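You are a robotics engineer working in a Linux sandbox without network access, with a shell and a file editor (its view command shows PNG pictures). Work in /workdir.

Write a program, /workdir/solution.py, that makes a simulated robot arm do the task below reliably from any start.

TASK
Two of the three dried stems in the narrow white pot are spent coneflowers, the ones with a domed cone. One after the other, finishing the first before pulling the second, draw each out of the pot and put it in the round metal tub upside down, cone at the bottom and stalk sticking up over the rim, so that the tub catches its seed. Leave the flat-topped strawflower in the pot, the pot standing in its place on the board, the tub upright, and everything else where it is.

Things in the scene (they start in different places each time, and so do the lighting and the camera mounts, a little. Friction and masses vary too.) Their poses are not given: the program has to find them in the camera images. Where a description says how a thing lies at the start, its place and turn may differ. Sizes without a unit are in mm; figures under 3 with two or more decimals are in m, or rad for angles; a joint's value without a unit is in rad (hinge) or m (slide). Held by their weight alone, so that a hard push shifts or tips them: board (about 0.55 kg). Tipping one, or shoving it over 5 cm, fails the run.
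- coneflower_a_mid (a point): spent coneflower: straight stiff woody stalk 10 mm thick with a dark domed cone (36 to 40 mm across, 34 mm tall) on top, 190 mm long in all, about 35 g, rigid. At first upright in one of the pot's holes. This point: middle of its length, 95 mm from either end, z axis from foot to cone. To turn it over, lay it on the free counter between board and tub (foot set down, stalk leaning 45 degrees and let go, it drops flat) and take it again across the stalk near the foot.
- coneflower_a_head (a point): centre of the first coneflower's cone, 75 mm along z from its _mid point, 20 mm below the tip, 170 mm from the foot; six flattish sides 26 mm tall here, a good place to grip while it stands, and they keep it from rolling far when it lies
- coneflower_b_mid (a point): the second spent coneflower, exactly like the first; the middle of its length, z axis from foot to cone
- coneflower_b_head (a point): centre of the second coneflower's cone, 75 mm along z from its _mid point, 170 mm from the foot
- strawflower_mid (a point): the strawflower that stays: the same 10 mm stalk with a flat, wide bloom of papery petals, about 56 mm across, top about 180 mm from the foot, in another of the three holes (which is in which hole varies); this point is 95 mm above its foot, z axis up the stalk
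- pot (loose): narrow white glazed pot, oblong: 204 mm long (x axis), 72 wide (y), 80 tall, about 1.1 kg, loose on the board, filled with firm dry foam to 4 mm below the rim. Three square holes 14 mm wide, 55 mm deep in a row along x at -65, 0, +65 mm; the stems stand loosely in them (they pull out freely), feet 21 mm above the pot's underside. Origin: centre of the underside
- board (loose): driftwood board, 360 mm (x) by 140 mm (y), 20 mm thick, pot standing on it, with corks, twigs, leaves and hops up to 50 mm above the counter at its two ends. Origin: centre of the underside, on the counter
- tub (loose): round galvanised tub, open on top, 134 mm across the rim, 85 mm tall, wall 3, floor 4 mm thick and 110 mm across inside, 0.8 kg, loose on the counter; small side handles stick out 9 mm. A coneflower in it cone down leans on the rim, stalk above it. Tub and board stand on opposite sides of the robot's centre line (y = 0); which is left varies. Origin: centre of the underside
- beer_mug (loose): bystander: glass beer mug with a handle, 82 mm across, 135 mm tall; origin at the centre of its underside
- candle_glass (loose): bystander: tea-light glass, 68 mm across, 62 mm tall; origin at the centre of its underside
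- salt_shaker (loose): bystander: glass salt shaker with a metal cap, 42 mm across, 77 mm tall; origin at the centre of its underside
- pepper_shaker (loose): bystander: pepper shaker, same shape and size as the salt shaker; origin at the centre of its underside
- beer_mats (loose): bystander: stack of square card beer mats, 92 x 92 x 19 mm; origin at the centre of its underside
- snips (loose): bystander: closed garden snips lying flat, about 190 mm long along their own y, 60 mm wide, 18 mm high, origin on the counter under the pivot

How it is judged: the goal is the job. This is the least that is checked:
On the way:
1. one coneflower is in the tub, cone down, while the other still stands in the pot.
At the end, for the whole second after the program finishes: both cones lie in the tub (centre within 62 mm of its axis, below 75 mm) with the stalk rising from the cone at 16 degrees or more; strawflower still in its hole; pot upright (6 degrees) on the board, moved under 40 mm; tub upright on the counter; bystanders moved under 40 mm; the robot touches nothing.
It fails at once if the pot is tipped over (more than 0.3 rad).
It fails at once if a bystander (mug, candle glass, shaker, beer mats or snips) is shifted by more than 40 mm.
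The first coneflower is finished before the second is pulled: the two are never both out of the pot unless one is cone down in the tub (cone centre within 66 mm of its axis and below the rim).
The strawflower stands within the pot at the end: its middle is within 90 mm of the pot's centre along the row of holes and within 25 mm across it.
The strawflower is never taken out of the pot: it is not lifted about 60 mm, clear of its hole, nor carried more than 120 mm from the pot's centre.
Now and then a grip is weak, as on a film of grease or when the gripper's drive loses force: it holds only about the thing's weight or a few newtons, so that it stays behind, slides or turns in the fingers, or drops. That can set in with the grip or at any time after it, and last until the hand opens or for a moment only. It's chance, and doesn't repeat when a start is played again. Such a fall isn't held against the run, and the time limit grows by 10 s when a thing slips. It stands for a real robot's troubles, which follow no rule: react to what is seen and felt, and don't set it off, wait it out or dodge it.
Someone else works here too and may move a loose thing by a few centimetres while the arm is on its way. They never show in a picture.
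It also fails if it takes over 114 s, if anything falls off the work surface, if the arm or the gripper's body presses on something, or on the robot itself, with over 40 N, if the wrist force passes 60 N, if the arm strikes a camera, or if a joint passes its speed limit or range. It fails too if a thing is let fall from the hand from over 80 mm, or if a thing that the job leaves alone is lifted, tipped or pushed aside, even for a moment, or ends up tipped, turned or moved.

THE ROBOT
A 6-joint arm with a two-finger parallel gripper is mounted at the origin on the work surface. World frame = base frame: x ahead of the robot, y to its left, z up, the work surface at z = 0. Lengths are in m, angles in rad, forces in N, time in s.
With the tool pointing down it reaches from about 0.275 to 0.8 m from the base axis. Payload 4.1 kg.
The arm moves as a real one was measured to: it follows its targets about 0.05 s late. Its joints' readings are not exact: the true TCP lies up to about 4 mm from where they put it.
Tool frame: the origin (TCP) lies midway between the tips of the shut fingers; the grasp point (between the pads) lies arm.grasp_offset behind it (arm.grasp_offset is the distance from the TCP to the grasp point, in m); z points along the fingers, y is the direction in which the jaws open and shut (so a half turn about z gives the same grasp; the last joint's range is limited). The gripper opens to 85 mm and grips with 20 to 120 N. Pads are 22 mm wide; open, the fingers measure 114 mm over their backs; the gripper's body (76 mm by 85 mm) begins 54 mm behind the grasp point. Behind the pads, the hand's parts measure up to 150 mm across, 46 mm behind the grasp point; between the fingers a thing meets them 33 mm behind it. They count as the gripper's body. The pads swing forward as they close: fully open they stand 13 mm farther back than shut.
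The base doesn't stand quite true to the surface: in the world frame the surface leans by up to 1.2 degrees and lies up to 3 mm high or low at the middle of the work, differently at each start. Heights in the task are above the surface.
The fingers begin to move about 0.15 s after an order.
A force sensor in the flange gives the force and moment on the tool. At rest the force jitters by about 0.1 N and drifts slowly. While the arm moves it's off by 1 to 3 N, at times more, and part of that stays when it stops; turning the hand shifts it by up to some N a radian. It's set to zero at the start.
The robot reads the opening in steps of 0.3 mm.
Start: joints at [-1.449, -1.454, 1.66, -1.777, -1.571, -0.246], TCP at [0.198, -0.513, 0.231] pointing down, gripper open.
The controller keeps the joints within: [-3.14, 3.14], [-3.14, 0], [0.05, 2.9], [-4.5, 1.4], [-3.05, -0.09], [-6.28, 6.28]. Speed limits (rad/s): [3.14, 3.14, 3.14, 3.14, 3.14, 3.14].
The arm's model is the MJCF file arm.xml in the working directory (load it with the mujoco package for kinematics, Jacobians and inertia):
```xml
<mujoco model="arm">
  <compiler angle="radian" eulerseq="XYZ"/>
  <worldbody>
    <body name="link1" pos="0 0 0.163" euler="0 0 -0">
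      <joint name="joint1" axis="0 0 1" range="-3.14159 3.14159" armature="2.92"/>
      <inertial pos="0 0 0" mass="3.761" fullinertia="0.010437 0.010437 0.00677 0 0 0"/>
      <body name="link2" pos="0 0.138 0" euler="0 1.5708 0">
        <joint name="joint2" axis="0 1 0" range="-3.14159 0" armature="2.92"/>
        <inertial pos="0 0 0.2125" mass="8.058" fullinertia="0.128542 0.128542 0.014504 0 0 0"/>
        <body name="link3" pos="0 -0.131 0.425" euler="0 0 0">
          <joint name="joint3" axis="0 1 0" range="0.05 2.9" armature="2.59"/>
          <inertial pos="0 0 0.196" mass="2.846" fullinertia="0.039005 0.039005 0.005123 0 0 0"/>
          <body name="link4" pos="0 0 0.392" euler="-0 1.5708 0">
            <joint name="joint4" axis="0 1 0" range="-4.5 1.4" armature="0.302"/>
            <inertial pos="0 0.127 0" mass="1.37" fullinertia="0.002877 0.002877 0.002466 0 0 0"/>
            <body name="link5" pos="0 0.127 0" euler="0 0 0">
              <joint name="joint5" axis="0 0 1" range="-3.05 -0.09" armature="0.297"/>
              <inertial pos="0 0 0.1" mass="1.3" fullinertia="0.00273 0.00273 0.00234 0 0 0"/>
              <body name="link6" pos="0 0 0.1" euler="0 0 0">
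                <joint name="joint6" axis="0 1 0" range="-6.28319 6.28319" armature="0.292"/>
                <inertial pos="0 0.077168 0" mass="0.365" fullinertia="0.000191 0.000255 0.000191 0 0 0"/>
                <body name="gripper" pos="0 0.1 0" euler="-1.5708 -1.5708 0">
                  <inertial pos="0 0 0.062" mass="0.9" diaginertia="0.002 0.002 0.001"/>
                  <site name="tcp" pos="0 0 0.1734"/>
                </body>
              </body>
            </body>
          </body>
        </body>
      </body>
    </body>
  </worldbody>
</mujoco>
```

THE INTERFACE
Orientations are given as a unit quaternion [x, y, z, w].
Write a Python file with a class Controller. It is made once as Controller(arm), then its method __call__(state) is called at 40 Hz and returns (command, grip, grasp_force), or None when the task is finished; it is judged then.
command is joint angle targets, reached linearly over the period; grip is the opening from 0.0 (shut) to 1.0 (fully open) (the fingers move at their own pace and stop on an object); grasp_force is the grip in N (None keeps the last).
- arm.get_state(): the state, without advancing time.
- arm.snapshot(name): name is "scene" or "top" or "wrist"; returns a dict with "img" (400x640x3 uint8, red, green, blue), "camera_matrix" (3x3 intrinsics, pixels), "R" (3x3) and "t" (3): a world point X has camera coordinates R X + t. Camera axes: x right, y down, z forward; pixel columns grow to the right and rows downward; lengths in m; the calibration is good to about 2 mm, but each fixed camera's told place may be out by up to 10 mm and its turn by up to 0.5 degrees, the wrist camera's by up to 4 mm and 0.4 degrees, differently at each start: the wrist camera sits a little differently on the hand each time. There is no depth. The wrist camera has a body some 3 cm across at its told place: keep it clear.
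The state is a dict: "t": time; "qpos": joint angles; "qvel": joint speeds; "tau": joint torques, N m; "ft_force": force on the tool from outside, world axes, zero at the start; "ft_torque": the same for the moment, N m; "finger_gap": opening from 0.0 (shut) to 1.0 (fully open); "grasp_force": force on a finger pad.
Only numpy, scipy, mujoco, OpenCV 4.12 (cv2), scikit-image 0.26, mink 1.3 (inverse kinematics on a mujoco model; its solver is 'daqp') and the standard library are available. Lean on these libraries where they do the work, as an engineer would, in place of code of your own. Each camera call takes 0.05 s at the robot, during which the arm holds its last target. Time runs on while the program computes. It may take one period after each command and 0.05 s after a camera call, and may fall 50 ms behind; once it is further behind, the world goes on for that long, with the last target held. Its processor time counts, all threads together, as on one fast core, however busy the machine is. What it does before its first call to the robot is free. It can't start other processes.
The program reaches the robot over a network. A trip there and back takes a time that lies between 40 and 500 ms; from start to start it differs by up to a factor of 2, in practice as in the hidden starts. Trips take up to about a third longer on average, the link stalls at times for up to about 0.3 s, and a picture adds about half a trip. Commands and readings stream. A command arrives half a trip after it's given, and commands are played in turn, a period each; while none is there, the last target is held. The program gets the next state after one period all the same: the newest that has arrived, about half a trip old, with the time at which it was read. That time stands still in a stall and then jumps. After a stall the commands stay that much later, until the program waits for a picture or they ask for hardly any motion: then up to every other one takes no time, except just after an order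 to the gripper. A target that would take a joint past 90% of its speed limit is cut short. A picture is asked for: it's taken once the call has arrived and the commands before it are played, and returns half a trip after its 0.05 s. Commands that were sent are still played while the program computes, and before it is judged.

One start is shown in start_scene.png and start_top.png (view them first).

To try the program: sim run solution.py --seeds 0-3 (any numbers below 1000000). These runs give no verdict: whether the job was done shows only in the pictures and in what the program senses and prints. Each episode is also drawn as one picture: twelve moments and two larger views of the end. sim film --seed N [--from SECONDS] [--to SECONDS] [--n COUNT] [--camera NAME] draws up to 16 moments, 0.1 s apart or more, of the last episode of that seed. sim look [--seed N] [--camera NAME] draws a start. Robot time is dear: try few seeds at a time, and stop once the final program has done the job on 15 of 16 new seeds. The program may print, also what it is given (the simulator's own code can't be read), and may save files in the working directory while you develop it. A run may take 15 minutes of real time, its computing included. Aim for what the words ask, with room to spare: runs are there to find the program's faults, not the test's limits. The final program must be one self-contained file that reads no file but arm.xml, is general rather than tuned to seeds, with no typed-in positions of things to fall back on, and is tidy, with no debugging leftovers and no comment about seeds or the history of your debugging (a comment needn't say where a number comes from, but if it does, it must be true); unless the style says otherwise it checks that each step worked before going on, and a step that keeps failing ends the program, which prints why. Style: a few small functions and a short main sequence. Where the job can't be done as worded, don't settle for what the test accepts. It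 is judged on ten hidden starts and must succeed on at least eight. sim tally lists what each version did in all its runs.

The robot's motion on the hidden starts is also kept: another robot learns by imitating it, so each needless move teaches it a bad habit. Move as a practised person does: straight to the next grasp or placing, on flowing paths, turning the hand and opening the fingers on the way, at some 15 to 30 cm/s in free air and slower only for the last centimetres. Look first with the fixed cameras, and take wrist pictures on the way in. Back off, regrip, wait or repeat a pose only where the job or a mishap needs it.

View /workdir/start_scene.png

View /workdir/start_top.png

```bash
cd /workdir; ls -la; sim --help; sim run --help; sim look --help; sim film --help; nproc; python -c "import matplotlib; print(matplotlib.__version__)"
```

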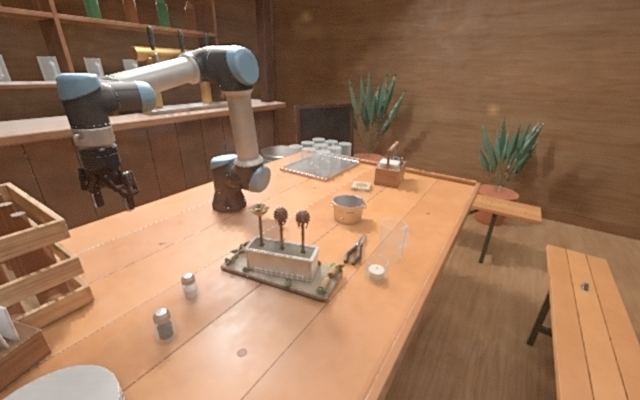

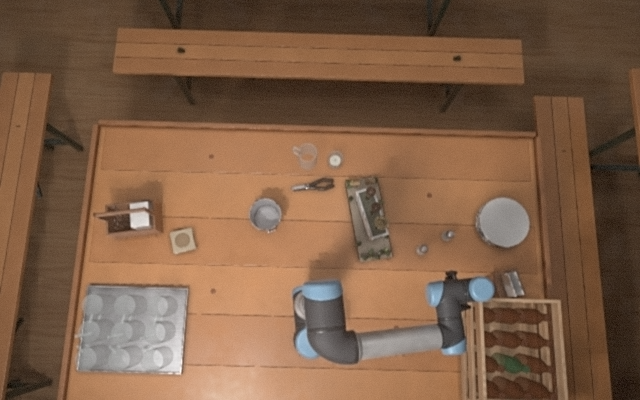

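```text
total 708
drwxr-xr-x  3 agent agent   4096 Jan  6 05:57 .
drwxr-xr-x 23 root  root    4096 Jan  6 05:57 ..
-rw-r--r--  1 agent agent   1908 Jan  1  1970 arm.xml
drwxr-xr-x  2 agent agent   4096 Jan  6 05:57 pics
-rw-r--r--  1 agent agent 343588 Jan  1  1970 start_scene.png
-rw-r--r--  1 agent agent 362201 Jan  1  1970 start_top.png
usage: sim [-h] {run,look,film,tally} ...

positional arguments:
  {run,look,film,tally}

options:
  -h, --help            show this help message and exit
usage: sim run [-h] [--seeds SEEDS] [--film] program

positional arguments:
  program

options:
  -h, --help     show this help message and exit
  --seeds SEEDS
  --film
usage: sim look [-h] [--seed SEED] [--camera CAMERA]

options:
  -h, --help       show this help message and exit
  --seed SEED
  --camera CAMERA
usage: sim film [-h] [--seed SEED] [--from START] [--to STOP] [--n N]
                [--camera CAMERA]

options:
  -h, --help       show this help message and exit
  --seed SEED
  --from START
  --to STOP
  --n N
  --camera CAMERA
4
Traceback (most recent call last):
  File "<string>", line 1, in <module>
    import matplotlib; print(matplotlib.__version__)
    ^^^^^^^^^^^^^^^^^
ModuleNotFoundError: No module named 'matplotlib'
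```

```bash
cd /workdir; mkdir -p dev; cat > dev/probe.py <<'E'
import numpy as np, pickle, time, os
class Controller:
    def __init__(s, arm):
        s.arm=arm
        print([a for a in dir(arm) if not a.startswith('_')], arm.grasp_offset)
        d={}
        for n in ('scene','top','wrist'):
            d[n]=arm.snapshot(n); print(n,arm.get_state()['t'], d[n].keys(), d[n]['camera_matrix'].round(1).tolist(), (-d[n]['R'].T@d[n]['t']).round(3), d[n]['R'].round(3).tolist())
        d['state']=arm.get_state(); print(d['state'])
        pickle.dump(d,open('/workdir/dev/p_%d.pkl'%(time.time()*1000),'wb'))
    def __call__(s,st): return None
E
sim run dev/probe.py --seeds 0-1; ls dev pics; sim look --seed 2; sim tally
```

```text
seed 0: ran (2.64 s)
  peaks (forces smoothed over 0.04 s; joint_speed as a share of its limit): {'wrist_N': 0.02, 'joint_speed': 0.0}
  printed:
    ['MotionError', 'get_state', 'grasp_offset', 'snapshot'] 0.0187
    scene 0.2667 dict_keys(['img', 'camera_matrix', 'R', 't']) [[295.2, 0.0, 324.2], [0.0, 295.2, 201.0], [0.0, 0.0, 1.0]] [ 1.03  -0.833  0.582] [[0.842, 0.539, 0.01], [0.227, -0.339, -0.913], [-0.489, 0.771, -0.408]]
    top 0.75 dict_keys(['img', 'camera_matrix', 'R', 't']) [[451.4, 0.0, 315.5], [0.0, 451.4, 209.2], [0.0, 0.0, 1.0]] [ 0.154 -0.02   1.938] [[0.016, -1.0, -0.008], [-0.981, -0.014, -0.196], [0.195, 0.011, -0.981]]
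    wrist 1.175 dict_keys(['img', 'camera_matrix', 'R', 't']) [[444.8, 0.0, 330.7], [0.0, 444.8, 195.5], [0.0, 0.0, 1.0]] [ 0.214 -0.583  0.374] [[-0.933, -0.36, -0.0], [-0.345, 0.895, 0.282], [-0.101, 0.264, -0.959]]
    {'t': 1.175, 'qpos': array([-1.449096, -1.4535  ,  1.659996, -1.777296, -1.5708  , -0.246096]), 'qvel': array([ 0.00095466, -0.00079031,  0.00181517, -0.00242268, -0.00518405,
            0.00163598]), 'tau': array([-2.27699230e-01, -2.75903505e+01, -2.27761779e+01, -2.49078659e+00,
            2.34324301e-02,  1.29156473e-02]), 'ft_force': array([ 0.04773333, -0.25515344, -0.15902044]), 'ft_torque': array([ 0.00049452,  0.00756184, -0.00222336]), 'grasp_force': 0.0, 'finger_gap': 1.001463700234192}
seed 1: ran (2.39 s)
  peaks (forces smoothed over 0.04 s; joint_speed as a share of its limit): {'wrist_N': 0.02, 'joint_speed': 0.0}
  printed:
    ['MotionError', 'get_state', 'grasp_offset', 'snapshot'] 0.0187
    scene 0.2583 dict_keys(['img', 'camera_matrix', 'R', 't']) [[295.2, 0.0, 324.2], [0.0, 295.2, 201.0], [0.0, 0.0, 1.0]] [ 1.025 -0.804  0.578] [[0.857, 0.514, -0.031], [0.2, -0.388, -0.9], [-0.474, 0.765, -0.435]]
    top 0.55 dict_keys(['img', 'camera_matrix', 'R', 't']) [[451.4, 0.0, 315.5], [0.0, 451.4, 209.2], [0.0, 0.0, 1.0]] [0.179 0.025 1.92 ] [[-0.074, -0.997, -0.002], [-0.98, 0.073, -0.185], [0.184, -0.012, -0.983]]
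    wrist 0.9833 dict_keys(['img', 'camera_matrix', 'R', 't']) [[444.8, 0.0, 330.7], [0.0, 444.8, 195.5], [0.0, 0.0, 1.0]] [ 0.214 -0.583  0.374] [[-0.933, -0.36, -0.0], [-0.345, 0.895, 0.282], [-0.101, 0.264, -0.959]]
    {'t': 0.9833, 'qpos': array([-1.449096, -1.4535  ,  1.659996, -1.777296, -1.5708  , -0.246096]), 'qvel': array([-0.00055506, -0.00226425,  0.00488543, -0.00157226,  0.00056352,
            0.0023619 ]), 'tau': array([ 4.82980747e-01, -2.78886821e+01, -2.26865912e+01, -2.50838414e+00,
           -7.08062459e-03, -1.33080108e-02]), 'ft_force': array([-0.10764503,  0.09201378, -0.06282811]), 'ft_torque': array([-0.00016016, -0.00666634,  0.0023918 ]), 'grasp_force': 0.0, 'finger_gap': 1.001463700234192}
2 run
dev:
p_1799215073063.pkl
p_1799215073623.pkl
probe.py

pics:
picture: /workdir/pics/look_1.png
version 1, dev/probe.py: 2 runs, on seeds 0-1; peak wrist force 0 N, highest fall 0 mm, largest shift of a thing to be left alone 0 mm
The program as it stands hasn't run.
```

View /workdir/pics/look_1.png

```bash
cd /workdir; for s in 3 4 5 6 7 8; do sim look --seed $s --camera top; done; sim look --seed 2 --camera wrist; python -c "
import cv2,glob
for f in sorted(glob.glob('pics/*')): print(f,cv2.imread(f).shape)"
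```

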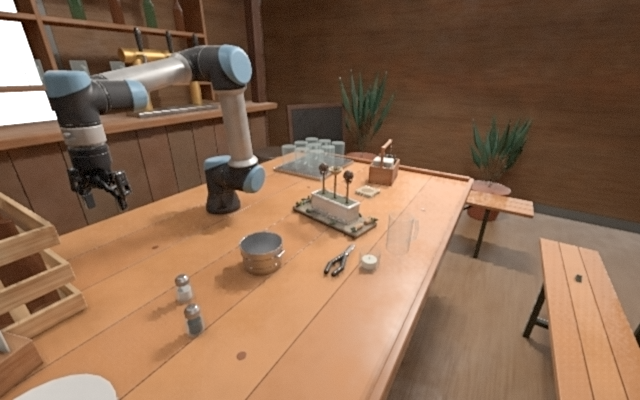

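```text
picture: /workdir/pics/look_2.png
picture: /workdir/pics/look_3.png
picture: /workdir/pics/look_4.png
picture: /workdir/pics/look_5.png
picture: /workdir/pics/look_6.png
picture: /workdir/pics/look_7.png
picture: /workdir/pics/look_8.png
pics/look_1.png (400, 640, 3)
pics/look_2.png (400, 640, 3)
pics/look_3.png (400, 640, 3)
pics/look_4.png (400, 640, 3)
pics/look_5.png (400, 640, 3)
pics/look_6.png (400, 640, 3)
pics/look_7.png (400, 640, 3)
pics/look_8.png (400, 640, 3)
```

```bash
cd /workdir; python -c "
import cv2,numpy as np
ims=[cv2.resize(cv2.imread(f'pics/look_{i}.png')[110:310,160:480],None,fx=2.5,fy=2.5,interpolation=cv2.INTER_CUBIC) for i in range(2,8)]
cv2.imwrite('dev/m.png',np.vstack([np.hstack(ims[i:i+2]) for i in (0,2,4)]))"
```

View /workdir/dev/m.png

View /workdir/pics/look_8.png

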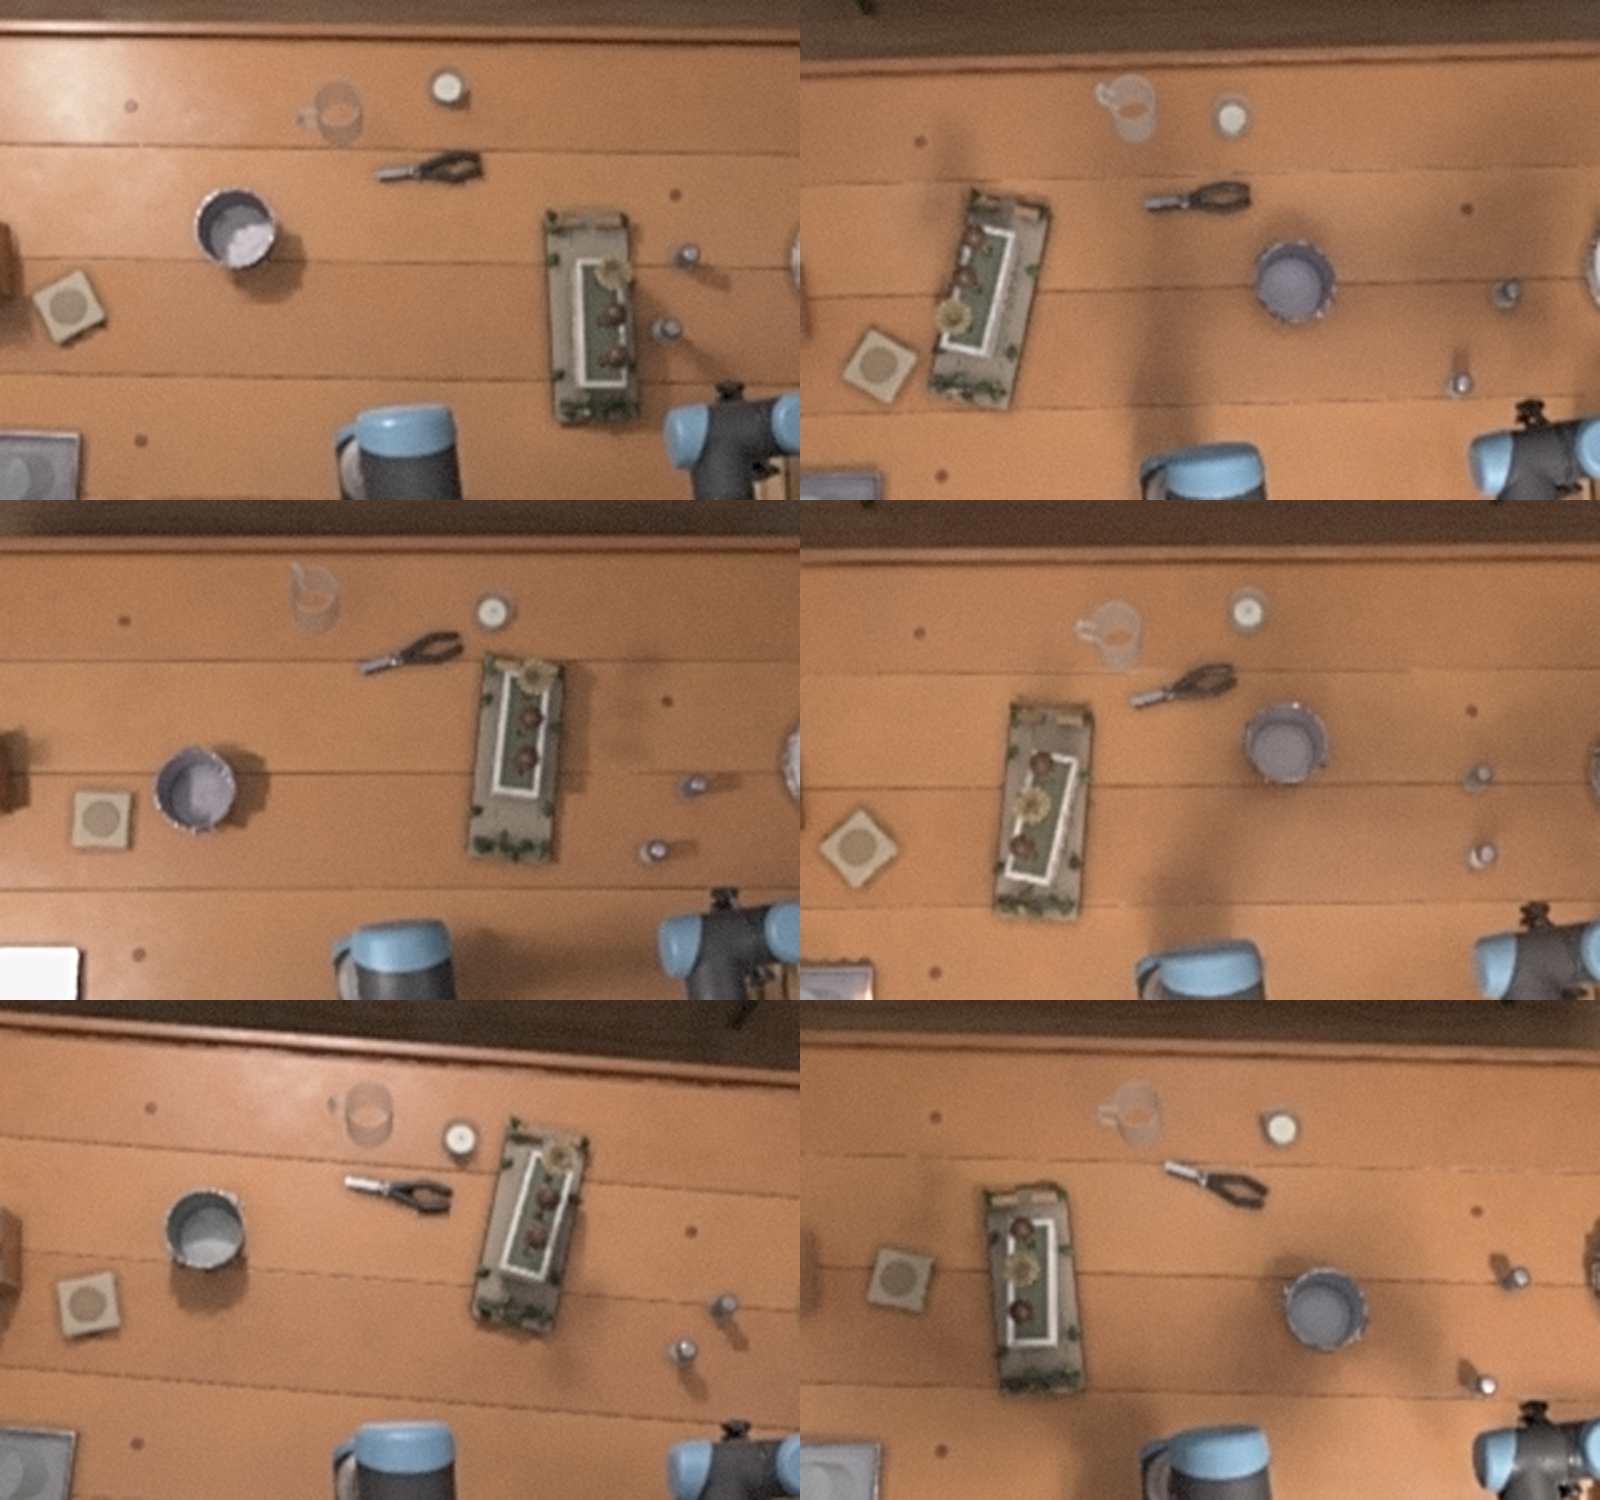

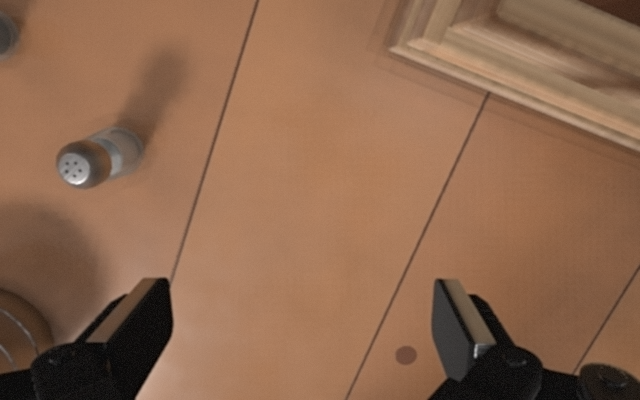

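```bash
cd /workdir; cat > dev/kin.py <<'E'
import numpy as np, mujoco, pickle, glob
from scipy.spatial.transform import Rotation as Ro
from scipy.optimize import least_squares
x=open('/workdir/arm.xml').read()
def add(after,g):
    global x
    i=x.index('/>',x.index(after))+2; x=x[:i]+g+x[i:]
c=lambda n,s,p,q='1 0 0 0':f'<geom name="{n}" type="capsule" size="{s}" pos="{p}" quat="{q}"/>'
Q='1 1 0 0'
add('name="joint2"',c('ua','0.05 0.2','0 0 0.2'))
add('name="joint3"',c('fa','0.04 0.19','0 0 0.2'))
add('name="joint4"',c('w1','0.04 0.07','0 0.05 0',Q))
add('name="joint5"',c('w2','0.04 0.06','0 0 0.04')+c('w2b','0.04 0.04','0 0.02 0.1',Q))
add('name="tcp"','<geom name="body" type="box" size="0.038 0.0425 0.05" pos="0 0 0.05"/><geom name="link" type="box" size="0.02 0.07 0.02" pos="0 0 0.1"/><geom name="cam" type="sphere" size="0.022" pos="CAMPOS"/>')
m0=mujoco.MjModel.from_xml_path('/workdir/arm.xml'); d0=mujoco.MjData(m0)
def fk(q):
    d0.qpos[:]=q; mujoco.mj_kinematics(m0,d0); return d0.site_xpos[0].copy(), d0.site_xmat[0].reshape(3,3).copy()
P=pickle.load(open(sorted(glob.glob('/workdir/dev/p_*.pkl'))[0],'rb'))
p,R=fk(P['state']['qpos']); w=P['wrist']
cp=R.T@(-w['R'].T@w['t']-p); cR=R.T@w['R'].T
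m=mujoco.MjModel.from_xml_string(x.replace('CAMPOS','%f %f %f'%tuple(cp+[0,0,.1734]))); d=mujoco.MjData(m)
def clear(q):
    d.qpos[:]=q; mujoco.mj_kinematics(m,d)
    return min((round(mujoco.mj_geomDistance(m,d,m.geom(a).id,m.geom(b).id,.3,None),3),a,b) for a in('ua','fa','w1') for b in('body','link','cam'))
def ik(p,R,q0):
    def f(q):
        a,b=fk(q); return np.r_[a-p,.2*Ro.from_matrix(b@R.T).as_rotvec()]
    r=least_squares(f,q0,bounds=([-3.14,-3.14,.05,-4.5,-3.05,-6.28],[3.14,0,2.9,1.4,-.09,6.28])); return r.x,np.linalg.norm(r.fun)
if __name__=='__main__':
    print(R.round(3),cp,cR.round(3))
    sx=np.sign(cp[0])
    def ori(az,pitch):
        z=np.array([np.cos(az)*np.cos(pitch),np.sin(az)*np.cos(pitch),-np.sin(pitch)])
        up=np.array([np.cos(az)*np.sin(pitch),np.sin(az)*np.sin(pitch),np.cos(pitch)])*sx
        return np.c_[up,np.cross(z,up),z]
    for phi in (15,22):
      for side in(1,-1):
        for X in(.38,.7):
          for Y in(.2,.36):
            for yaw in(-20,0,20):
                az=side*np.pi/2+np.radians(yaw); q=np.array([0,-1.45,1.66,-1.78,-1.57,-.246+side*-1.57])
                for pit in np.linspace(90,phi,6):
                    Rr=ori(az,np.radians(pit)); q,e=ik(np.array([X,side*Y,.125])+.0187*Rr[:,2],Rr,q)
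                print(phi,side,X,Y,yaw,q.round(2),round(e,4),clear(q))
E
python dev/kin.py
```

```text
[[ 0.36  -0.933 -0.   ]
 [-0.933 -0.36   0.   ]
 [-0.     0.    -1.   ]] [ 0.07137872  0.01024873 -0.14233309] [[ 0.    -0.959 -0.282]
 [ 1.     0.    -0.   ]
 [ 0.    -0.282  0.959]]
15 1 0.38 0.2 -20 [-0.57 -1.61  2.63 -1.9  -0.34 -2.29] 0.0 (0.075, 'w1', 'body')
15 1 0.38 0.2 0 [-0.48 -1.42  2.32 -1.42 -0.54 -2.68] 0.0 (0.077, 'w1', 'body')
15 1 0.38 0.2 20 [-0.36 -1.25  2.05 -1.2  -0.75 -2.85] 0.0 (0.079, 'w1', 'body')
15 1 0.38 0.36 -20 [-0.02 -0.94  2.56 -4.08 -0.42 -0.64] 0.0 (0.076, 'w1', 'body')
15 1 0.38 0.36 0 [-0.05 -1.28  2.45 -2.54 -0.27 -1.77] 0.0 (0.08, 'w1', 'body')
15 1 0.38 0.36 20 [-0.01 -1.23  2.08 -1.49 -0.44 -2.54] 0.0 (0.076, 'w1', 'body')
15 1 0.7 0.2 -20 [-0.27 -0.85  1.81 -2.81 -0.27 -1.27] 0.0 (0.079, 'w1', 'body')
15 1 0.7 0.2 0 [-0.26 -0.82  1.41 -1.39 -0.37 -2.37] 0.0 (0.075, 'w1', 'body')
15 1 0.7 0.2 20 [-0.21 -0.59  0.89 -0.77 -0.61 -2.75] 0.0 (0.078, 'w1', 'body')
15 1 0.7 0.36 -20 [-0.01 -0.69  1.65 -3.43 -0.43 -0.63] 0.0 (0.076, 'w1', 'body')
15 1 0.7 0.36 0 [-0.03 -0.78  1.5  -2.19 -0.26 -1.68] 0.0 (0.081, 'w1', 'body')
15 1 0.7 0.36 20 [-0.01 -0.59  0.93 -0.99 -0.44 -2.53] 0.0 (0.076, 'w1', 'body')
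15 -1 0.38 0.2 -20 [-0.23 -1.23  2.23 -2.14 -2.85  2.02] 0.0 (0.001, 'w1', 'cam')
15 -1 0.38 0.2 0 [-0.24 -0.97  2.43 -3.75 -2.79  0.82] 0.0 (0.014, 'w1', 'body')
15 -1 0.38 0.2 20 [-0.36 -0.87  2.56 -4.44 -2.39  0.29] 0.0 (0.025, 'fa', 'body')
15 -1 0.38 0.36 -20 [-0.55 -0.92  2.17 -3.46 -2.81  0.9 ] 0.0 (0.016, 'w1', 'body')
15 -1 0.38 0.36 0 [-0.64 -0.87  2.29 -4.14 -2.46  0.34] 0.0 (0.025, 'w1', 'body')
15 -1 0.38 0.36 20 [-0.84 -0.87  2.46 -4.46 -1.94  0.1 ] 0.0 (0.058, 'w1', 'body')
15 -1 0.7 0.2 -20 [-0.13 -0.64  1.08 -1.33 -2.8   2.28] 0.0 (-0.016, 'w1', 'cam')
15 -1 0.7 0.2 0 [-0.13 -0.69  1.5  -2.82 -2.85  1.11] 0.0 (0.015, 'w1', 'link')
15 -1 0.7 0.2 20 [-0.17 -0.67  1.64 -3.62 -2.57  0.43] 0.0 (0.019, 'w1', 'body')
15 -1 0.7 0.36 -20 [-0.33 -0.6   1.16 -2.06 -2.88  1.64] 0.0 (0.013, 'w1', 'link')
15 -1 0.7 0.36 0 [-0.35 -0.56  1.35 -3.27 -2.71  0.61] 0.0 (0.014, 'w1', 'body')
15 -1 0.7 0.36 20 [-0.42 -0.63  1.56 -3.7  -2.34  0.26] 0.0 (0.033, 'w1', 'body')
22 1 0.38 0.2 -20 [-0.54 -1.67  2.64 -2.11 -0.43 -2.04] 0.0 (0.077, 'w1', 'body')
22 1 0.38 0.2 0 [-0.45 -1.5   2.35 -1.59 -0.59 -2.49] 0.0 (0.075, 'w1', 'body')
22 1 0.38 0.2 20 [-0.34 -1.32  2.08 -1.33 -0.78 -2.72] 0.0 (0.077, 'w1', 'body')
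22 1 0.38 0.36 -20 [ 0.01 -1.11  2.59 -3.76 -0.52 -0.78] 0.0 (0.075, 'w1', 'body')
22 1 0.38 0.36 0 [-0.03 -1.34  2.44 -2.6  -0.38 -1.64] 0.0 (0.081, 'w1', 'body')
22 1 0.38 0.36 20 [ 0.01 -1.29  2.11 -1.7  -0.51 -2.33] 0.0 (0.075, 'w1', 'body')
22 1 0.7 0.2 -20 [-0.25 -0.92  1.8  -2.69 -0.4  -1.32] 0.0 (0.079, 'w1', 'body')
22 1 0.7 0.2 0 [-0.24 -0.87  1.45 -1.61 -0.45 -2.16] 0.0 (0.075, 'w1', 'body')
22 1 0.7 0.2 20 [-0.2  -0.66  0.98 -0.98 -0.66 -2.59] 0.0 (0.076, 'w1', 'body')
22 1 0.7 0.36 -20 [ 0.01 -0.78  1.68 -3.18 -0.52 -0.79] 0.0 (0.075, 'w1', 'body')
22 1 0.7 0.36 0 [-0.01 -0.81  1.49 -2.21 -0.38 -1.61] 0.0 (0.081, 'w1', 'body')
22 1 0.7 0.36 20 [ 0.01 -0.65  1.01 -1.23 -0.51 -2.33] 0.0 (0.075, 'w1', 'body')
22 -1 0.38 0.2 -20 [-0.25 -1.27  2.25 -2.3  -2.74  1.84] 0.0 (0.01, 'w1', 'cam')
22 -1 0.38 0.2 0 [-0.26 -1.13  2.46 -3.48 -2.68  0.95] 0.0 (0.025, 'w1', 'body')
22 -1 0.38 0.2 20 [-0.39 -1.03  2.61 -4.18 -2.33  0.39] 0.0 (0.034, 'w1', 'body')
22 -1 0.38 0.36 -20 [-0.57 -1.04  2.19 -3.22 -2.7   1.02] 0.0 (0.026, 'w1', 'body')
22 -1 0.38 0.36 0 [-0.66 -0.99  2.33 -3.9  -2.4   0.45] 0.0 (0.03, 'w1', 'body')
22 -1 0.38 0.36 20 [-0.85 -1.    2.49 -4.23 -1.91  0.14] 0.0 (0.059, 'w1', 'body')
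22 -1 0.7 0.2 -20 [-0.14 -0.69  1.14 -1.55 -2.71  2.08] 0.0 (-0.005, 'w1', 'cam')
22 -1 0.7 0.2 0 [-0.14 -0.76  1.51 -2.66 -2.73  1.21] 0.0 (0.023, 'w1', 'link')
22 -1 0.7 0.2 20 [-0.18 -0.76  1.69 -3.4  -2.5   0.57] 0.0 (0.026, 'w1', 'body')
22 -1 0.7 0.36 -20 [-0.34 -0.64  1.16 -2.08 -2.76  1.58] 0.0 (0.017, 'w1', 'body')
22 -1 0.7 0.36 0 [-0.36 -0.66  1.41 -3.05 -2.62  0.78] 0.0 (0.024, 'w1', 'body')
22 -1 0.7 0.36 20 [-0.43 -0.7   1.6  -3.51 -2.29  0.36] 0.0 (0.036, 'w1', 'body')
```

```bash
cd /workdir; sed -i '/print/d' dev/probe.py; cat > dev/probe.py <<'E'
import pickle, time
class Controller:
    def __init__(s, arm):
        d={n:arm.snapshot(n) for n in ('top','wrist')}
        d['state']=arm.get_state()
        pickle.dump(d,open('/workdir/dev/p_%d.pkl'%(time.time()*1000),'wb'))
    def __call__(s,st): return None
E
sim run dev/probe.py --seeds 2-11 | grep seed
cat > dev/rect.py <<'E'
import numpy as np, cv2, pickle, glob
from kin import fk
out=[]
for f in sorted(glob.glob('/workdir/dev/p_*.pkl')):
    P=pickle.load(open(f,'rb')); s=P['top']
    X,Y=np.meshgrid(np.arange(.9,.25,-.002),np.arange(.55,-.55,-.002),indexing='ij')
    c=(np.dstack([X,Y,0*X+.0])@s['R'].T+s['t'])@s['camera_matrix'].T
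    im=cv2.remap(s['img'],(c[...,:2]/c[...,2:]).astype('f4'),None,cv2.INTER_CUBIC)
    for x in(.35,.6): cv2.line(im,(0,int((.9-x)/.002)),(550,int((.9-x)/.002)),(0,255,0))
    out.append(im[...,::-1])
    p,R=fk(P['state']['qpos']); w=P['wrist']; print((R.T@(-w['R'].T@w['t']-p)).round(4),(R.T@w['R'].T)[:,2].round(3))
cv2.imwrite('/workdir/dev/m.png',np.vstack([np.hstack(out[i:i+3]) for i in range(0,12,3)]))
E
cd dev; python rect.py
```

View /workdir/dev/m.png

```text
seed 2: ran (2.11 s)
seed 3: ran (1.91 s)
seed 4: ran (1.82 s)
seed 5: ran (1.91 s)
seed 6: ran (2.05 s)
seed 7: ran (2.22 s)
seed 8: ran (2.26 s)
seed 9: ran (1.97 s)
seed 10: ran (2.08 s)
seed 11: ran (1.99 s)
[ 0.0714  0.0102 -0.1423] [-0.282 -0.     0.959]
[ 0.0714  0.0102 -0.1423] [-0.282 -0.     0.959]
[ 0.0714  0.0102 -0.1423] [-0.282 -0.     0.959]
[ 0.0714  0.0103 -0.1423] [-0.282 -0.     0.959]
[ 0.0714  0.0102 -0.1423] [-0.282 -0.     0.959]
[ 0.0714  0.0102 -0.1423] [-0.282 -0.     0.959]
[ 0.0714  0.0102 -0.1423] [-0.282 -0.     0.959]
[ 0.0714  0.0102 -0.1423] [-0.282 -0.     0.959]
[ 0.0714  0.0102 -0.1423] [-0.282 -0.     0.959]
[ 0.0714  0.0102 -0.1423] [-0.282 -0.     0.959]
[ 0.0714  0.0102 -0.1423] [-0.282 -0.     0.959]
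[ 0.0714  0.0102 -0.1423] [-0.282 -0.     0.959]
```

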